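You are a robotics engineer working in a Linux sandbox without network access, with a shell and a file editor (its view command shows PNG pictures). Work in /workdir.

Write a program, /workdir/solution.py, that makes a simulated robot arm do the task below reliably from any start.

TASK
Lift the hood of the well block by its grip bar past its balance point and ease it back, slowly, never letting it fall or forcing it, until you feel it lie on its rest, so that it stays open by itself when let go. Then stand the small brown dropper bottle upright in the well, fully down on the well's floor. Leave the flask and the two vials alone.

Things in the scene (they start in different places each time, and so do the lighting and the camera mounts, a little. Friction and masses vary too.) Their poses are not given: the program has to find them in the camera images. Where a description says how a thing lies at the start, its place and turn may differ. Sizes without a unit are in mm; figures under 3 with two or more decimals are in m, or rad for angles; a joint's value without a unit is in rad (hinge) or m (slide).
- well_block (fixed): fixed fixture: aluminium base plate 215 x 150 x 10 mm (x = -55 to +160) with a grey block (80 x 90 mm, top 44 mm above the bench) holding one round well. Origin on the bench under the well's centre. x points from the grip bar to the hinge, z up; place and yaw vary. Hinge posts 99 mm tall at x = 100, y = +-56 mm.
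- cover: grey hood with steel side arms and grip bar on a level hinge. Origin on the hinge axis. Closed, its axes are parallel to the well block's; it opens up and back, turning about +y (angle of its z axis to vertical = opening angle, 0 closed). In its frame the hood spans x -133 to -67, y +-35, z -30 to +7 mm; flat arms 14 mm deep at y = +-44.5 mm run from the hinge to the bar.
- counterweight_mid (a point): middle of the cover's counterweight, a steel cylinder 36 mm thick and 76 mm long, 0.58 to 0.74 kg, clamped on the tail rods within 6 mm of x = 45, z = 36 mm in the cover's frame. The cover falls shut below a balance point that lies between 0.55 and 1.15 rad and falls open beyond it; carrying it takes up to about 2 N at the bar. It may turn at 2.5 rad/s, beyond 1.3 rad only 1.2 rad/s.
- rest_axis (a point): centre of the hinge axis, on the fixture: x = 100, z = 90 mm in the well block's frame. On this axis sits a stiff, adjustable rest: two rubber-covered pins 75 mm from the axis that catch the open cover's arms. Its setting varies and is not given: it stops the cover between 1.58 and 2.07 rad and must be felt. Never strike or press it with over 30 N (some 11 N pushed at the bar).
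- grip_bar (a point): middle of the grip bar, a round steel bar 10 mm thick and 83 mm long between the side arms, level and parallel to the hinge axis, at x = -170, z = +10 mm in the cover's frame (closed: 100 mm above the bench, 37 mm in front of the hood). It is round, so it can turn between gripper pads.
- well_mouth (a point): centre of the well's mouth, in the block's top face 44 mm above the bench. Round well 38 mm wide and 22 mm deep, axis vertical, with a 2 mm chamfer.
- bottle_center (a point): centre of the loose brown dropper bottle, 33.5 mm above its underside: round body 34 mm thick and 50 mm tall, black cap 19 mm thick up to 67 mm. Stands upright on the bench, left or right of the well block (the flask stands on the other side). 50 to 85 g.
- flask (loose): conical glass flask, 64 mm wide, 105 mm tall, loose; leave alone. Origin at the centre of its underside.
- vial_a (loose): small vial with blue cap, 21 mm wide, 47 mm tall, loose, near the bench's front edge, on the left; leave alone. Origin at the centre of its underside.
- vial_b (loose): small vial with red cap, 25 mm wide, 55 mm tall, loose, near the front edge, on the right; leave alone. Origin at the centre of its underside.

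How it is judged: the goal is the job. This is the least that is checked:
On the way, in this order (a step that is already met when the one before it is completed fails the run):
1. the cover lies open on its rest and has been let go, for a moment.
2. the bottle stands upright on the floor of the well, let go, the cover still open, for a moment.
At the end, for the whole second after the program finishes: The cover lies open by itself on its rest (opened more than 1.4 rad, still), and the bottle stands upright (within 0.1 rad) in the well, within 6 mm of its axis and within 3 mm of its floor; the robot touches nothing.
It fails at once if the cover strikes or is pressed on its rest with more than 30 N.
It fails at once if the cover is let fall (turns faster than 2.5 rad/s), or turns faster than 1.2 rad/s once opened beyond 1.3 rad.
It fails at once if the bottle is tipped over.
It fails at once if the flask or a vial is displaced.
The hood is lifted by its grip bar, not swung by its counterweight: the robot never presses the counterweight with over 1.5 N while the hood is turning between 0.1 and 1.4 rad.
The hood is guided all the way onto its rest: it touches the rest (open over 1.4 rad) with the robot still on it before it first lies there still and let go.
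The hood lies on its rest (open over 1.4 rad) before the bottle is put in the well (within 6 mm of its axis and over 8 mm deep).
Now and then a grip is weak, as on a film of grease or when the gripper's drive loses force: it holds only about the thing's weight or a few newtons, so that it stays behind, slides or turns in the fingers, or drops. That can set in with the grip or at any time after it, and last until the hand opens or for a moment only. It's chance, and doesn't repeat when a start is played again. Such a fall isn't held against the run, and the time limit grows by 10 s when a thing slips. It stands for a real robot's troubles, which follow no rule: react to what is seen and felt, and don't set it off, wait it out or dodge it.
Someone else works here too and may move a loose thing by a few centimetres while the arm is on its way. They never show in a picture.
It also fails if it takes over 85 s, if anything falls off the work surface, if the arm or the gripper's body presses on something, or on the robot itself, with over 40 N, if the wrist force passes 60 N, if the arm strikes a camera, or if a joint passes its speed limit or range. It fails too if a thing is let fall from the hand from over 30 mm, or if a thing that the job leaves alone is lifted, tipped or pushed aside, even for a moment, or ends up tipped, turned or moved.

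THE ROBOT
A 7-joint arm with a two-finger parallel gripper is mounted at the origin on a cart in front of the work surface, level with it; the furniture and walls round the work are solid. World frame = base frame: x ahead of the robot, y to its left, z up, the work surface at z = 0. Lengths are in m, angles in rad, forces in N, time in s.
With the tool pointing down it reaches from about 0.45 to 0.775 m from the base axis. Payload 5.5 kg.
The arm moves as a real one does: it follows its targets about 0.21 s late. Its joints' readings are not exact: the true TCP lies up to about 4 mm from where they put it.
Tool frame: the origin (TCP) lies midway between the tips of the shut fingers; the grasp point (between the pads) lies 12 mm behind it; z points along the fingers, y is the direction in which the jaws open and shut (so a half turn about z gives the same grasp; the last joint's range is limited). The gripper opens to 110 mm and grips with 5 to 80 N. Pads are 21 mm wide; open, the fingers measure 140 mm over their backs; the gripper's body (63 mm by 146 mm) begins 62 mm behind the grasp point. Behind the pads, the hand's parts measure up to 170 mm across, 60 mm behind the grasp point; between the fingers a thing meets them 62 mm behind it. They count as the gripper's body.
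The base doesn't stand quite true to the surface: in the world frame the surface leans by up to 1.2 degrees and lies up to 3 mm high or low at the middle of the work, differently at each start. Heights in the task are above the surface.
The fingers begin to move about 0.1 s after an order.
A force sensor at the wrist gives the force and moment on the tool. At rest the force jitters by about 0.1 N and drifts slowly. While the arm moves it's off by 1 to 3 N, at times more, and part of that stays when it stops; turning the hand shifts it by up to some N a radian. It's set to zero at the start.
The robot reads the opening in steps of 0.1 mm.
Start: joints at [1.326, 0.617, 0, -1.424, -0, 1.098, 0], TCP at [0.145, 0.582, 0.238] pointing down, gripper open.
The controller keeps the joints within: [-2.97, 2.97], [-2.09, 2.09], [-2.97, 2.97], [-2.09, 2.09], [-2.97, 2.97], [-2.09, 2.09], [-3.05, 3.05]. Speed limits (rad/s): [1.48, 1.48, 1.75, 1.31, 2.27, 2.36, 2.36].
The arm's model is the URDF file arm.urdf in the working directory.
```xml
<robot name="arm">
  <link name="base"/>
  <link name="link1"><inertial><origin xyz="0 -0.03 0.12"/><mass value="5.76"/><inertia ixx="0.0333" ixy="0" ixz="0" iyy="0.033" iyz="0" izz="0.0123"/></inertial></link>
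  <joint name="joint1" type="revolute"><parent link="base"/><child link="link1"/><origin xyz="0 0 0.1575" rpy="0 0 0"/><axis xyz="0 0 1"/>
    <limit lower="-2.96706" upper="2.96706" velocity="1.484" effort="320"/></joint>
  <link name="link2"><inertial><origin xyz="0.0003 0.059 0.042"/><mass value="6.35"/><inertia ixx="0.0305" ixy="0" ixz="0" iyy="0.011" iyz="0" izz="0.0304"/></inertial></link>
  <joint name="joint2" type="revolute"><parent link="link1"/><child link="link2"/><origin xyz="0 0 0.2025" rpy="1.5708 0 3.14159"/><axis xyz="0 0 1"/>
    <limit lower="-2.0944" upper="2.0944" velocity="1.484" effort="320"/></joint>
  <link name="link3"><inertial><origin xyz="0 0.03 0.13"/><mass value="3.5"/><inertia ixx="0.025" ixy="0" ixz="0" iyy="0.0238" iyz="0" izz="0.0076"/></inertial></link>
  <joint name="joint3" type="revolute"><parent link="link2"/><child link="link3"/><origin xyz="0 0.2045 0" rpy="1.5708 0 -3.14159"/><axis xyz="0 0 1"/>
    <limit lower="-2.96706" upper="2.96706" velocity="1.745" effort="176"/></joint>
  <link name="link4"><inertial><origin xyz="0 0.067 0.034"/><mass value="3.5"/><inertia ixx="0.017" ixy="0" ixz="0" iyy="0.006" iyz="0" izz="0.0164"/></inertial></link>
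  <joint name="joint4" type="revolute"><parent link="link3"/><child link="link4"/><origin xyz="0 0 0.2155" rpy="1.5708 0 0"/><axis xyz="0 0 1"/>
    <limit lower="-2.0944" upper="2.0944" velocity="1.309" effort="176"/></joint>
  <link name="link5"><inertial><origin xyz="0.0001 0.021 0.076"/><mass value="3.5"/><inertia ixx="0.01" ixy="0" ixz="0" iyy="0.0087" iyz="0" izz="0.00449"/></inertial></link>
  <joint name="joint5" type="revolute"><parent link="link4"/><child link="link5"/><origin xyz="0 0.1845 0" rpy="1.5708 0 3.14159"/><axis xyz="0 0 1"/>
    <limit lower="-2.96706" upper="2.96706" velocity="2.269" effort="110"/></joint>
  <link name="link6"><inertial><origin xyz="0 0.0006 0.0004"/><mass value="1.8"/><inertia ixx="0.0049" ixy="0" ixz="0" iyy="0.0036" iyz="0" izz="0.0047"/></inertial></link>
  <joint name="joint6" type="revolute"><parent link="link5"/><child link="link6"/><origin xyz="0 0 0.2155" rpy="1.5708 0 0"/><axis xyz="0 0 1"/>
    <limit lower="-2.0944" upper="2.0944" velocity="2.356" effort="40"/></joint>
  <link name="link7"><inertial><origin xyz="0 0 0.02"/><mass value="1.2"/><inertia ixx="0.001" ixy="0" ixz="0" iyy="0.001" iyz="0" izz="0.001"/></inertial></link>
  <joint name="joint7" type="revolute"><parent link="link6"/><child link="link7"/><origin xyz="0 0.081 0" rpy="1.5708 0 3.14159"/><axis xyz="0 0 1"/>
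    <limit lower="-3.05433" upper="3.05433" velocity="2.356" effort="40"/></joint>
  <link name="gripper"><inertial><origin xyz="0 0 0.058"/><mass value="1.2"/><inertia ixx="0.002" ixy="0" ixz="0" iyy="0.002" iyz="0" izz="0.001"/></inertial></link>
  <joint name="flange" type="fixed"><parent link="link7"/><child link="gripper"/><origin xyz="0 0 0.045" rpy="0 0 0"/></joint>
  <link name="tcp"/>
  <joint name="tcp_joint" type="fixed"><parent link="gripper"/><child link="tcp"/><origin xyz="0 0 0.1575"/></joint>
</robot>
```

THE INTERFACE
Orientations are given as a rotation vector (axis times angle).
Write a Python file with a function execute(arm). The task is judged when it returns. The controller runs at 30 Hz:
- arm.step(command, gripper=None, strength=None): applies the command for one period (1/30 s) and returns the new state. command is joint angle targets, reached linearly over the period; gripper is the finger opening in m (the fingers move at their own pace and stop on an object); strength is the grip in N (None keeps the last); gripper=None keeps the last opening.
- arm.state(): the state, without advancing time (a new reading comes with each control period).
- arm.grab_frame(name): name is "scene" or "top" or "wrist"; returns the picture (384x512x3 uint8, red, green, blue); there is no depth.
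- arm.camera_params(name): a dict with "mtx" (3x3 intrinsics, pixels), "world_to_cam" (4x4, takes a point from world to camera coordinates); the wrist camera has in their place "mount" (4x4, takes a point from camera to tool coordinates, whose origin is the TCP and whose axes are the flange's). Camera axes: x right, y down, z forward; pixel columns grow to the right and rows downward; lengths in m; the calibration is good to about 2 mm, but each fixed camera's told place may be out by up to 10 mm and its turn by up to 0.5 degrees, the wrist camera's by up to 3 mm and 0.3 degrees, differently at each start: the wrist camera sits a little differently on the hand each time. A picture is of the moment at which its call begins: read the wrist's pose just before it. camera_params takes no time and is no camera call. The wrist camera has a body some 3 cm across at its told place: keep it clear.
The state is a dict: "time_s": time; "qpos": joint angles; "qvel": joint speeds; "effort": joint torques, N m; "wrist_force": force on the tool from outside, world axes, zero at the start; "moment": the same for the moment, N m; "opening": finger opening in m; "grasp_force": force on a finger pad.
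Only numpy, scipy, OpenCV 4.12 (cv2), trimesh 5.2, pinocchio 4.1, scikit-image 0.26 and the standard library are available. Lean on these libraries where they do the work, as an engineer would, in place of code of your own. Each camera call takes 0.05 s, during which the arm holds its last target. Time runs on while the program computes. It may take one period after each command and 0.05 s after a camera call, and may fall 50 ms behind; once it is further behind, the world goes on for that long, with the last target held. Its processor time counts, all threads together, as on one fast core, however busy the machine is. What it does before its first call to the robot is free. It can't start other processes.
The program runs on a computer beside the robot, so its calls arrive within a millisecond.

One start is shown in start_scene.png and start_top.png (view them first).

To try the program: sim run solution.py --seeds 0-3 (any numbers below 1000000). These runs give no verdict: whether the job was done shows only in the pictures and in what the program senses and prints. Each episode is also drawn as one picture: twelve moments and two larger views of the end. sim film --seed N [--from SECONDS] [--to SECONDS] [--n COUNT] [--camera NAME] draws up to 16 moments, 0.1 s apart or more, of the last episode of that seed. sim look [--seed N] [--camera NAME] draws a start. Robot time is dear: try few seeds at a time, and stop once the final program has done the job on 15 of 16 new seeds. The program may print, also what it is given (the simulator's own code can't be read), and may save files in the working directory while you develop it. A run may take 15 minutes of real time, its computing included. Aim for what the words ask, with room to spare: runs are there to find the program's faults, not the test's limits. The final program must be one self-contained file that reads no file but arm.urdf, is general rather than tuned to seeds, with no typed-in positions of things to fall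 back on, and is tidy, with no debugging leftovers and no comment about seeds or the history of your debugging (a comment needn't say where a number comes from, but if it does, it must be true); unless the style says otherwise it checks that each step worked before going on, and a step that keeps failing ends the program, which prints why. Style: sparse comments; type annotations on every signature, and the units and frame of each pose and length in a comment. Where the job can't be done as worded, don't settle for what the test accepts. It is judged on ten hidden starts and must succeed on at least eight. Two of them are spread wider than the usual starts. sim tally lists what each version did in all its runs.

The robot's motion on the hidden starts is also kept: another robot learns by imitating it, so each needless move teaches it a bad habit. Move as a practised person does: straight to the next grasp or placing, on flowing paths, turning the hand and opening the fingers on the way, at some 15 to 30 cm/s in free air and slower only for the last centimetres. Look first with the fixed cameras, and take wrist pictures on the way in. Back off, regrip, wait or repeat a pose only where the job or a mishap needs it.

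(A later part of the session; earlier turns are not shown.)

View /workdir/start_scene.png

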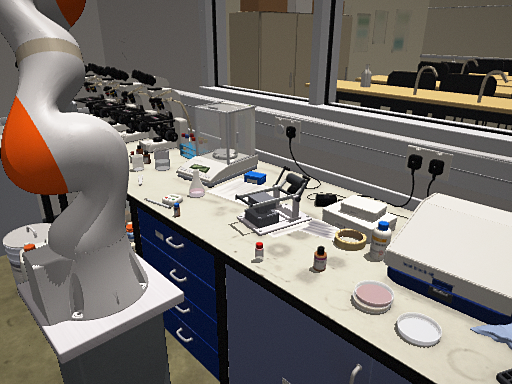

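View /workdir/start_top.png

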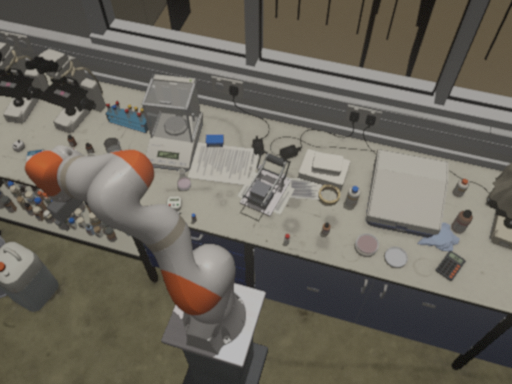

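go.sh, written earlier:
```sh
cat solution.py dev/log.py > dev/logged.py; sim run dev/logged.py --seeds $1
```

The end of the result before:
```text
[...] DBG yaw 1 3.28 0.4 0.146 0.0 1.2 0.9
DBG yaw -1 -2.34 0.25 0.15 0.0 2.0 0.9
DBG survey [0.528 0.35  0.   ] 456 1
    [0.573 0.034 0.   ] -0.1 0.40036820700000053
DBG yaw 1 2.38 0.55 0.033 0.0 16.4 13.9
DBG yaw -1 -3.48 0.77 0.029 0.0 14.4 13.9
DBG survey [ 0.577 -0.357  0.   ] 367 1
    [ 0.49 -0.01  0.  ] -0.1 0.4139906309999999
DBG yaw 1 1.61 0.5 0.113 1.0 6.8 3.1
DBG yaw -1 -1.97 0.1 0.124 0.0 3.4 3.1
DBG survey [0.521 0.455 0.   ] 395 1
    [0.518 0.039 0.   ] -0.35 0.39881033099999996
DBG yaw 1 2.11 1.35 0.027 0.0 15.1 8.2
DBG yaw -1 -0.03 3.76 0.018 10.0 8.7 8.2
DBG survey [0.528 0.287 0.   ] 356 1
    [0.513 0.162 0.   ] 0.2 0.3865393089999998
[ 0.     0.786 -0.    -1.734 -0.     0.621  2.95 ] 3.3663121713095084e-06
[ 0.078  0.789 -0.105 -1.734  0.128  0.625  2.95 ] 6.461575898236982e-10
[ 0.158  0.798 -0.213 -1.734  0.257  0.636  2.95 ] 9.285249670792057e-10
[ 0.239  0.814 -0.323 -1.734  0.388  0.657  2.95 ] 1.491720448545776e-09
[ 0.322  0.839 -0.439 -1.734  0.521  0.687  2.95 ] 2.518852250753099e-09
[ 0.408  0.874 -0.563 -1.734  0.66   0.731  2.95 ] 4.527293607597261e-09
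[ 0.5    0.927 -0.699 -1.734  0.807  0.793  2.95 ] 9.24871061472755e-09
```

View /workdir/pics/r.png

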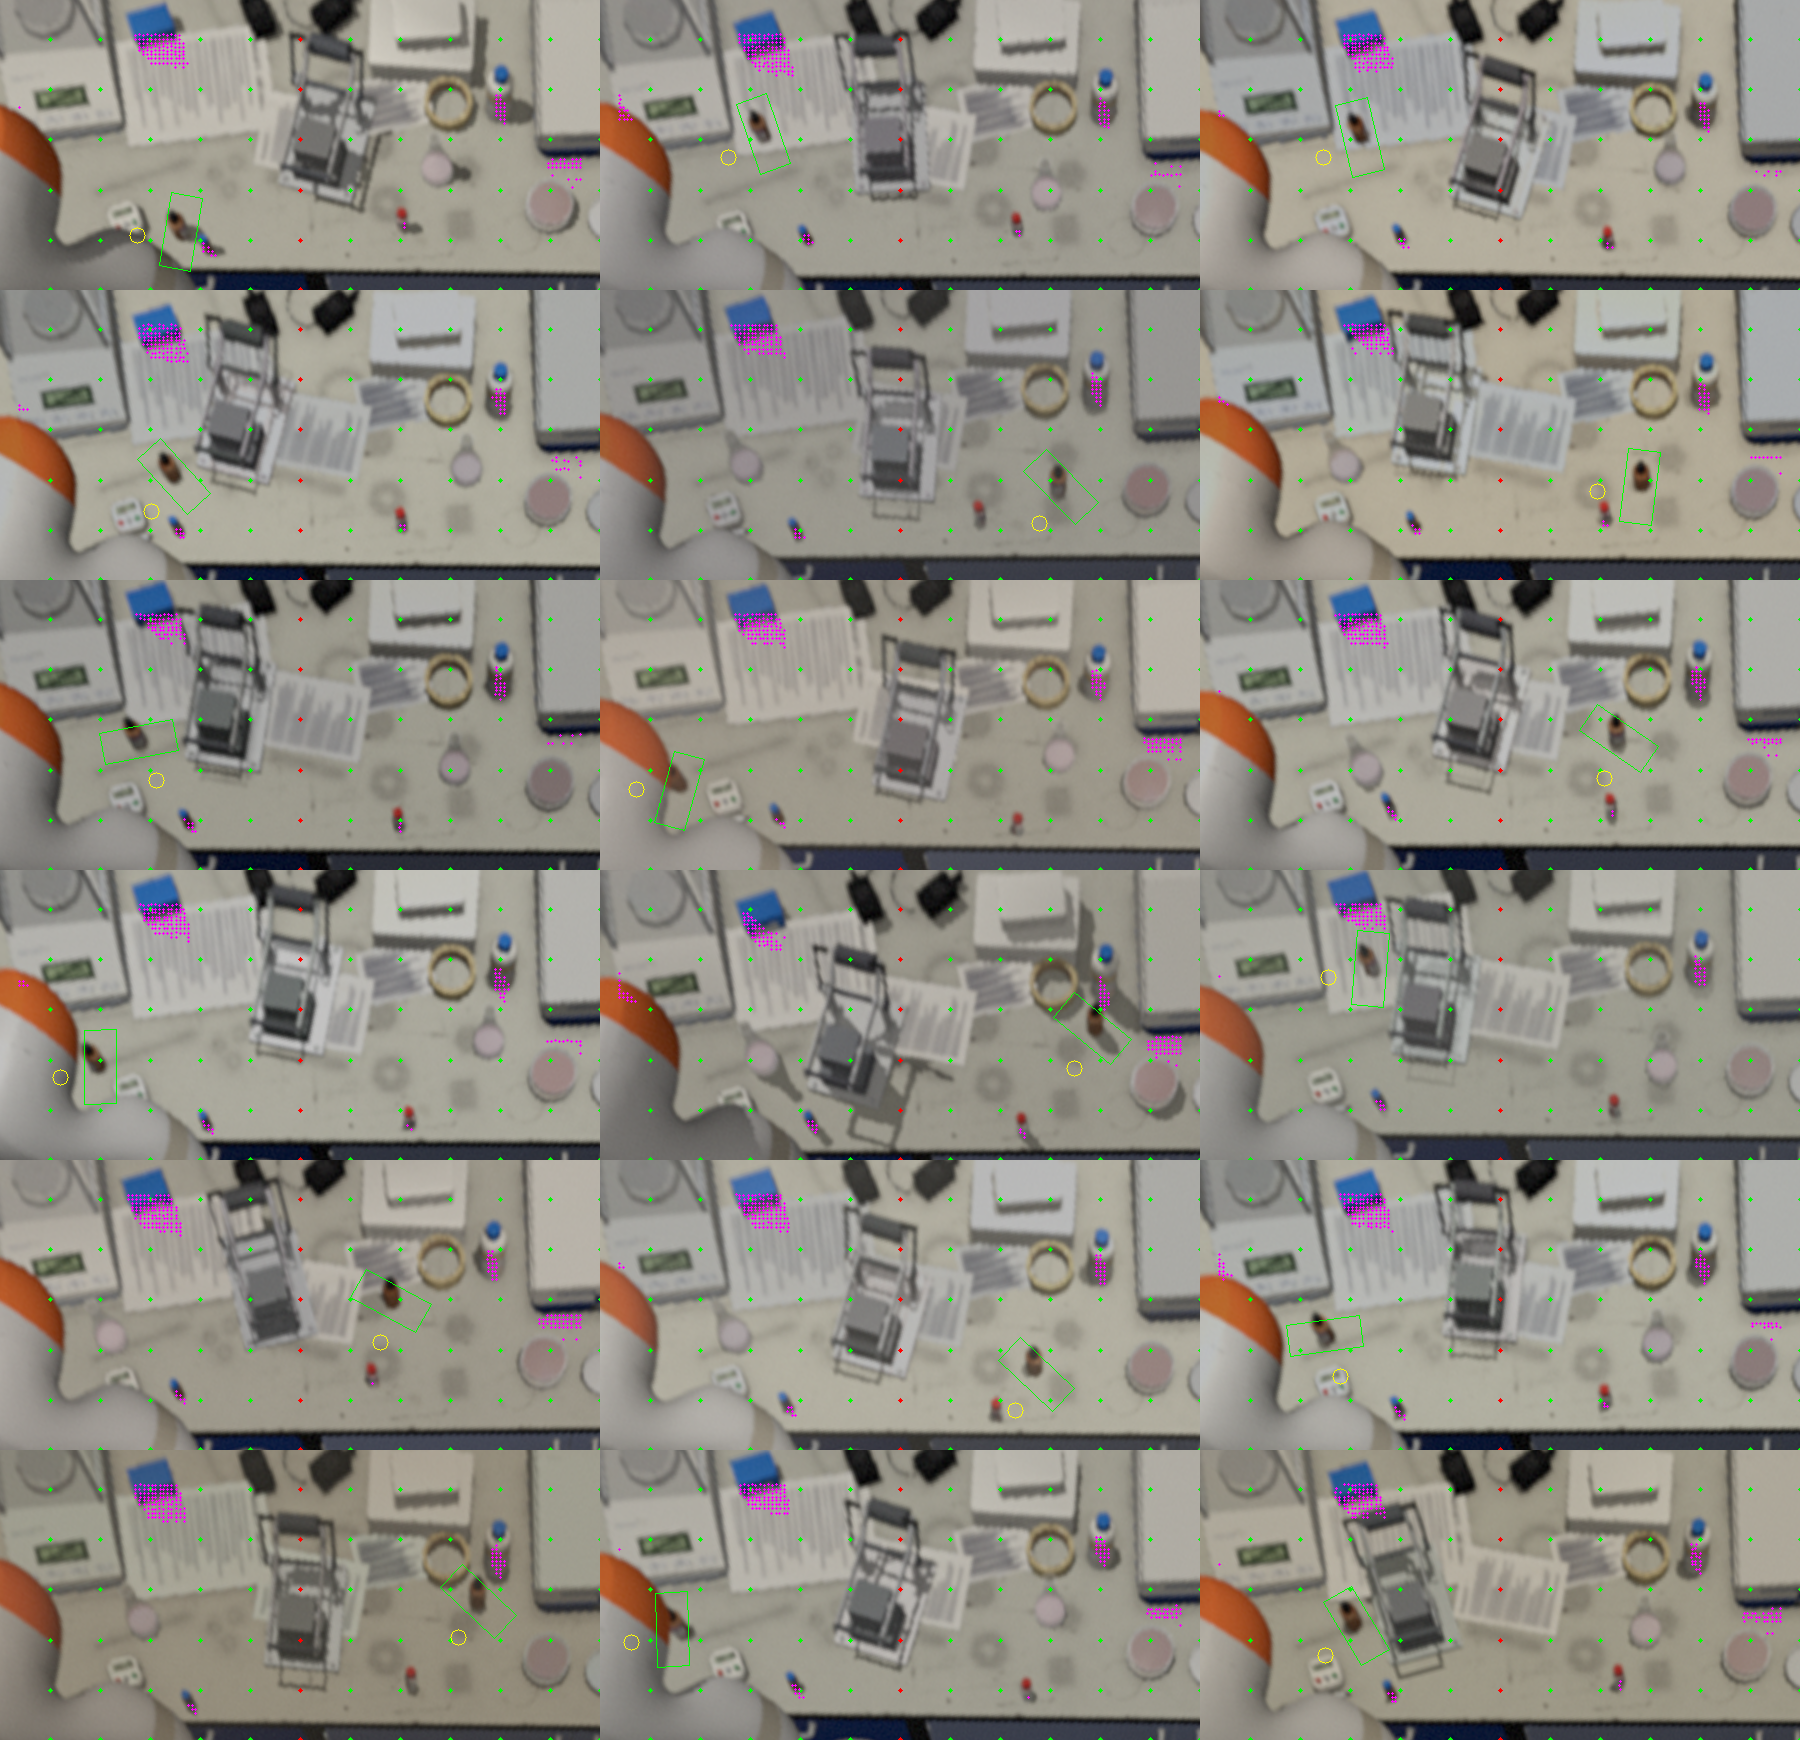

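```bash
cd /workdir; sh dev/go.sh 0-2 | grep -v -e drawn;  sh dev/go.sh 11,13,14,15,16 | grep -v -e drawn
```

```text
seed 0: ran (20.07 s, 0.2 s of it while the program computed)
  peaks (forces smoothed over 0.04 s; joint_speed as a share of its limit): {'wrist_N': 16.82, 'joint_speed': 0.57}
  printed:
    DBG yaw 1 1.61 0.5 0.113 1.0 6.8 3.1
    DBG yaw -1 -1.97 0.1 0.124 0.0 3.4 3.1
    DBG survey [0.521 0.455 0.   ] 400 1
    DBG block 2.65 [512.9, 40.3, 1.7] [ 0.006 -0.003 -0.288] 0.62
    DBG block 2.8667 [512.5, 40.4, 2.7] [ 0.006 -0.003 -0.293] 0.73
    DBG block 3.0833 [512.6, 39.8, 2.4] [ 0.005 -0.002 -0.294] 0.71
    DBG rest 1.67 1.8 0.0
    DBG rest 1.655 1.98 0.05
    DBG felt 9.7 1.659 [1.6499999999999968, 1.644999999999997] 0.0014
    DBG yaw 1 1.49 0.5 0.116 4.0 4.7 3.1
    DBG route 0.849 0.017 0
    DBG stays 0.58
    DBG bottle 11.6833 [499.9, 433.0, 5.7] 0.93
    DBG yaw 1 1.72 0.31 0.138 0.0 7.1 7.1
    DBG bottle 11.9333 [499.7, 432.3, 5.3] 0.95
    DBG bottle 12.1833 [500.0, 431.9, 5.5] 0.9
    DBG route 0.589 0.022 0
    DBG held 13.6333 [ 0.9 -0.5 41.2] 0.002 0.82 0.82
    DBG held 14.9167 [ 1.  -0.7 41.4] 0.003 0.83 0.83
    DBG held 15.7333 [ 1.  -0.8 41.4] 0.004 0.87 0.87
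    DBG block 15.7333 [512.7, 39.3, 1.8] [ 0.006 -0.002 -0.289] 0.82
    DBG down 17.95 -0.0012 4 [-4.2 -0.1 -0. ]
    DBG final [-0.   1.2 19.5] 0.73 0.75
    done: the cover lies on its rest and the bottle stands in the well
    log 0.141462
seed 1: ran (18.82 s, 0.12 s of it while the program computed)
  peaks (forces smoothed over 0.04 s; joint_speed as a share of its limit): {'wrist_N': 14.27, 'joint_speed': 0.7}
  printed:
    DBG yaw 1 2.11 1.35 0.027 0.0 15.1 8.2
    DBG yaw -1 -0.03 3.76 0.018 10.0 8.7 8.2
    DBG survey [0.528 0.287 0.   ] 357 1
    DBG block 2.3 [522.3, 154.2, 0.2] [0.006 0.007 0.267] 0.69
    DBG block 2.55 [522.6, 153.7, -0.3] [0.004 0.007 0.264] 0.65
    DBG block 2.7667 [522.7, 153.0, -0.7] [-0.     0.007  0.263] 0.7
    DBG rest 1.73 1.57 0.0
    DBG rest 1.73 1.4 0.02
    DBG felt 9.4833 1.727 [1.7149999999999954, 1.7149999999999954] 0.001
    DBG yaw 1 2.21 1.18 0.027 0.0 13.8 8.2
    DBG route 0.588 0.018 0
    DBG stays 0.49
    DBG bottle 10.4667 [534.8, 283.6, -0.7] 0.97
    DBG bottle 10.75 [534.9, 283.1, -2.1] 0.95
    DBG bottle 10.9667 [535.2, 282.6, -2.8] 0.96
    DBG route 0.344 0.022 0
    DBG held 12.45 [ 1.1 -0.5 41.2] 0.001 0.87 0.87
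    DBG held 12.8333 [ 0.  -0.4 41.6] -0.0 0.78 0.78
    DBG held 13.7167 [ 1.  -0.7 47.4] 0.011 0.51 0.89
    DBG block 13.7167 [522.1, 152.8, -0.3] [0.001 0.009 0.27 ] 0.84
    DBG down 16.7 -0.0031 4 [-2.2 -1.3  0. ]
    DBG final [-0.4  0.2 19.6] 0.85 0.83
    done: the cover lies on its rest and the bottle stands in the well
    log 0.122940
seed 2: ran (22.37 s, 0.47 s of it while the program computed)
  peaks (forces smoothed over 0.04 s; joint_speed as a share of its limit): {'wrist_N': 14.49, 'joint_speed': 0.76}; upsets: ['bottle was moved 19 mm at 13.0 s']
  printed:
    DBG yaw 1 1.41 0.88 0.04 37.0 4.7 4.2
    DBG yaw -1 -1.81 0.15 0.042 1.0 4.3 4.3
    DBG survey [0.416 0.238 0.   ] 440 1
    DBG block 3.2833 [545.6, -49.3, -1.3] [ 0.01  -0.009 -0.24 ] 0.76
    DBG block 3.5 [545.3, -49.5, -1.7] [ 0.009 -0.01  -0.245] 0.75
    DBG block 3.6833 [545.0, -49.5, -2.1] [ 0.009 -0.011 -0.247] 0.73
    DBG rest 1.845 0.5 0.04
    DBG rest 1.855 1.46 0.08
    DBG felt 10.9667 1.828 [1.8049999999999935, 1.829999999999993] 0.0006
    DBG yaw 1 1.4 0.88 0.04 37.0 4.7 4.2
    DBG route 0.828 0.016 0
    DBG stays 0.5
    DBG bottle 12.7833 [410.9, 229.8, -2.0] 0.98
    DBG bottle 13.0333 [427.7, 219.9, -2.9] 0.93
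    DBG yaw 1 0.76 0.85 0.041 5.0 2.0 2.0
    DBG bottle 13.7833 [427.4, 218.7, -1.5] 0.85
    DBG route 0.496 0.022 0
    DBG held 15.3 [ 0.9 -0.7 41. ] 0.002 0.76 0.76
    DBG held 16.7167 [ 0.9 -0.8 41.1] 0.003 0.84 0.84
    DBG held 17.6333 [ 0.7 -0.9 41. ] 0.004 0.82 0.82
    DBG block 17.6333 [544.1, -49.5, -1.7] [ 0.009 -0.01  -0.242] 0.85
    DBG down 20.25 -0.0027 4 [-2.5 -0.8 -0. ]
    DBG final [-0.4 -0.  20.1] 0.85 0.84
    done: the cover lies on its rest and the bottle stands in the well
    log 0.129730
3 run
seed 11: ran (24.1 s, 0.2 s of it while the program computed)
  peaks (forces smoothed over 0.04 s; joint_speed as a share of its limit): {'wrist_N': 26.76, 'joint_speed': 0.63}
  printed:
    DBG yaw 1 2.45 4.81 0.013 0.0 49.0 32.2
    DBG yaw -1 -3.53 4.76 0.013 0.0 48.6 32.2
    DBG survey [ 0.563 -0.385  0.   ] 447 1
    DBG block 2.3 [498.7, 105.6, -5.6] [ 0.005 -0.013 -0.277] 0.64
    DBG block 2.65 [499.4, 107.2, -6.8] [-0.005 -0.015 -0.285] 0.68
    DBG block 2.9333 [497.7, 107.8, -5.0] [-0.01  -0.015 -0.285] 0.7
    DBG rest 1.725 1.13 0.0
    DBG rest 1.71 1.59 0.0
    DBG felt 8.95 1.69 [1.7149999999999954, 1.6999999999999957] 0.0019
    DBG yaw 1 2.37 4.36 0.014 0.0 48.5 32.2
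    DBG route 0.852 0.017 0
    DBG stays 0.47
    DBG bottle 10.8333 [585.3, -386.9, -1.1] 0.84
    DBG yaw 1 2.59 3.2 0.015 0.0 34.6 34.5
    DBG bottle 11.1167 [584.8, -388.2, -5.5] 0.91
    DBG bottle 11.3333 [585.0, -387.6, -8.7] 0.73
    DBG route 0.849 0.007 0
    DBG route 0.74 0.022 0
    DBG held 12.7833 [-2.   0.2 32.4] -0.071 0.42 0.56
    the bottle slides in the fingers
    DBG down 13.8333 0.0071 12 [-6.6  5.2 -0.2]
    DBG final [-0.  0. 22.] 0.0 0.0
    DBG locate [(array([ 585., -387.,   -3.]), array([-0.01,  0.01,  1.  ]), 0.84), (array([487., 103.,  31.]), array([ 0.17, -0.04,  0.98]), 0.0)]
    DBG yaw 1 2.59 3.1 0.016 0.0 34.5 34.4
    DBG bottle 15.0167 [585.6, -387.1, -3.5] 0.87
    DBG bottle 15.1333 [585.6, -387.0, -3.6] 0.86
    DBG route 0.854 0.007 0
    DBG route 0.742 0.022 0
    DBG held 16.5833 [ 1.1 -0.7 40.9] 0.001 0.74 0.74
    DBG held 18.4333 [ 1.1 -0.7 40.8] 0.002 0.78 0.78
    DBG held 19.25 [ 1.1 -0.6 40.7] 0.002 0.79 0.79
    DBG block 19.25 [496.9, 108.1, -5.0] [-0.009 -0.015 -0.281] 0.85
    DBG down 21.9 -0.0024 4 [-3.2 -1.9 -0. ]
    DBG final [-0.1  0.2 20. ] 0.87 0.9
    done: the cover lies on its rest and the bottle stands in the well
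    log 0.145404
seed 13: ran (19.74 s, 0.24 s of it while the program computed)
  peaks (forces smoothed over 0.04 s; joint_speed as a share of its limit): {'wrist_N': 6.43, 'joint_speed': 0.62}; upsets: ['bottle was moved 32 mm at 2.8 s']
  printed:
    DBG yaw 1 1.49 0.4 0.032 2.0 0.1 0.0
    DBG yaw -1 -1.13 1.41 0.026 0.0 0.0 0.0
    DBG survey [0.682 0.259 0.   ] 250 1
    DBG block 2.525 [546.7, 129.4, 0.2] [ 0.006  0.002 -0.144] 0.74
    DBG block 2.7417 [546.7, 129.2, 0.2] [ 0.006  0.001 -0.15 ] 0.72
    DBG block 2.9583 [546.7, 128.6, 0.1] [ 0.003  0.    -0.151] 0.67
    DBG rest 1.99 1.13 0.47
    DBG rest 1.96 2.2 0.0
    DBG felt 10.175 1.946 [1.9399999999999906, 1.9349999999999907] 0.0004
    DBG yaw 1 1.49 0.4 0.032 2.0 0.1 0.0
    DBG route 0.598 0.018 0
    DBG stays 0.47
    DBG bottle 11.1583 [651.5, 222.2, -2.2] 0.99
    DBG yaw 1 1.58 4.98 0.009 0.0 2.9 0.5
    DBG bottle 11.4417 [651.3, 220.9, -3.7] 0.96
    DBG bottle 11.725 [651.4, 220.4, -3.2] 0.96
    DBG route 0.674 0.011 0
    DBG route 0.508 0.018 0
    DBG held 13.3083 [ 1.1 -0.6 40.8] 0.002 0.87 0.87
    DBG held 13.925 [ 0.9 -0.7 40.6] 0.004 0.89 0.89
    DBG held 14.9083 [ 0.7 -0.8 40.4] 0.005 0.89 0.89
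    DBG block 14.9083 [545.5, 128.1, 0.2] [ 0.005  0.    -0.144] 0.61
    DBG down 17.625 -0.0029 4 [-0.1 -0.7 -0. ]
    DBG final [-0.3  1.4 20.1] 0.94 0.83
    done: the cover lies on its rest and the bottle stands in the well
    log 0.136723
seed 14: ran (30.95 s, 0.25 s of it while the program computed)
  peaks (forces smoothed over 0.04 s; joint_speed as a share of its limit): {'wrist_N': 13.83, 'joint_speed': 0.48}
  printed:
    DBG yaw 1 2.63 0.11 0.117 0.0 2.2 2.0
    DBG yaw -1 -2.87 0.26 0.115 0.0 2.3 2.0
    DBG survey [ 0.598 -0.182  0.   ] 465 1
    DBG block 2.9 [569.7, 30.8, -0.6] [-0.004 -0.011  0.209] 0.78
    DBG block 3.1833 [569.8, 30.4, -0.5] [-0.009 -0.015  0.209] 0.67
    DBG block 3.4 [569.8, 29.9, -0.5] [-0.012 -0.017  0.211] 0.7
    DBG rest 1.5 0.0 0.0
    DBG rest 2.015 1.05 0.18
    DBG felt 21.6167 1.991 [None, 1.96999999999999] 0.0009
    DBG yaw 1 2.61 0.11 0.115 0.0 2.2 2.0
    DBG route 0.711 0.018 0
    DBG stays 0.44
    DBG bottle 23.0 [596.3, -203.4, 1.1] 0.89
    DBG bottle 23.2833 [596.2, -203.7, 0.4] 0.93
    DBG bottle 23.5 [596.5, -204.0, 0.1] 0.9
    DBG route 0.44 0.022 0
    DBG held 24.9167 [ 0.5 -0.5 41.4] 0.0 0.86 0.86
    DBG held 25.6 [ 0.7 -0.7 41.5] 0.0 0.88 0.88
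    DBG held 26.3833 [ 0.7 -0.8 41.6] 0.001 0.78 0.78
    DBG block 26.3833 [569.3, 29.6, -0.4] [-0.014 -0.015  0.215] 0.78
    DBG down 28.8333 -0.0021 4 [-2.9 -1.2 -0. ]
    DBG final [ 0.7  0.4 19.3] 0.77 0.79
    done: the cover lies on its rest and the bottle stands in the well
    log 0.123992
seed 15: ran (31.17 s, 0.27 s of it while the program computed)
  peaks (forces smoothed over 0.04 s; joint_speed as a share of its limit): {'wrist_N': 16.79, 'joint_speed': 0.57}
  printed:
    DBG yaw 1 2.39 0.19 0.181 1.0 0.0 0.0
    DBG yaw -1 -2.99 0.11 0.152 0.0 0.0 0.0
    DBG survey [ 0.451 -0.273  0.   ] 364 1
    DBG block 2.6833 [519.9, 41.9, -5.7] [-0.003  0.001 -0.283] 0.56
    DBG block 2.9333 [519.9, 42.7, -5.9] [-0.003  0.003 -0.281] 0.64
    DBG block 3.1167 [519.4, 45.0, -4.8] [ 0.    -0.002 -0.28 ] 0.71
    DBG rest 2.12 0.34 0.04
    DBG rest 2.06 1.49 0.09
    DBG felt 21.2 1.985 [2.109999999999987, 2.0499999999999883] 0.002
    DBG yaw 1 2.39 0.19 0.182 1.0 0.0 0.0
    DBG route 0.748 0.019 0
    DBG stays 0.54
    DBG bottle 22.7833 [468.6, -274.7, -9.1] 0.65
    DBG bottle 23.0333 [469.5, -274.2, -11.9] 0.75
    DBG bottle 23.25 [469.7, -273.6, -15.1] 0.73
    DBG route 0.534 0.022 0
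    DBG held 24.7 [ 1.7 -0.8 41. ] -0.001 0.46 0.46
    DBG held 25.75 [ 0.2 -0.7 41.2] -0.002 0.79 0.79
    DBG held 26.5667 [ 0.4 -0.6 41.4] -0.003 0.81 0.81
    DBG block 26.5667 [519.4, 46.6, -3.7] [ 0.    -0.004 -0.275] 0.82
    DBG down 29.05 -0.0017 4 [-2.3 -1.5 -0. ]
    DBG final [ 0.5 -1.3 20.9] 0.67 0.81
    done: the cover lies on its rest and the bottle stands in the well
    log 0.134040
seed 16: ran (20.37 s, 0.23 s of it while the program computed)
  peaks (forces smoothed over 0.04 s; joint_speed as a share of its limit): {'wrist_N': 13.47, 'joint_speed': 0.45}; upsets: ['bottle was moved 20 mm at 2.1 s']
  printed:
    DBG yaw 1 3.28 0.4 0.146 0.0 1.2 0.9
    DBG yaw -1 -2.34 0.25 0.15 0.0 2.0 0.9
    DBG survey [0.528 0.35  0.   ] 459 1
    DBG block 2.8833 [577.3, 40.2, 2.5] [-0.008 -0.    -0.1  ] 0.66
    DBG block 3.1 [577.7, 39.7, 2.0] [-0.01  -0.003 -0.098] 0.74
    DBG block 3.2833 [577.6, 39.5, 2.1] [-0.012 -0.006 -0.097] 0.73
    DBG rest 1.76 0.75 0.01
    DBG rest 1.74 1.5 0.06
    DBG felt 10.1 1.733 [1.7249999999999952, 1.7199999999999953] 0.0012
    DBG yaw 1 3.28 0.4 0.145 0.0 1.2 0.9
    DBG route 0.775 0.017 0
    DBG stays 0.52
    DBG bottle 11.7833 [550.4, 348.9, -2.6] 0.94
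    DBG yaw 1 3.13 -0.13 0.138 0.0 3.2 1.8
    DBG bottle 12.0333 [550.7, 348.7, -3.5] 0.9
    DBG bottle 12.25 [550.9, 348.4, -3.8] 0.81
    DBG route 0.508 0.022 0
    DBG held 13.7 [ 0.6 -0.7 40.9] 0.001 0.79 0.79
    DBG held 14.6833 [ 0.5 -0.8 40.7] 0.002 0.82 0.82
    DBG held 15.5 [ 0.4 -0.8 40.6] 0.003 0.76 0.76
    DBG block 15.5 [577.0, 39.4, 2.0] [-0.01  -0.005 -0.09 ] 0.81
    DBG down 18.25 -0.0032 4 [-2.4 -1.1  0. ]
    DBG final [-0.   0.1 19.4] 0.83 0.74
    done: the cover lies on its rest and the bottle stands in the well
    log 0.148420
5 run
```

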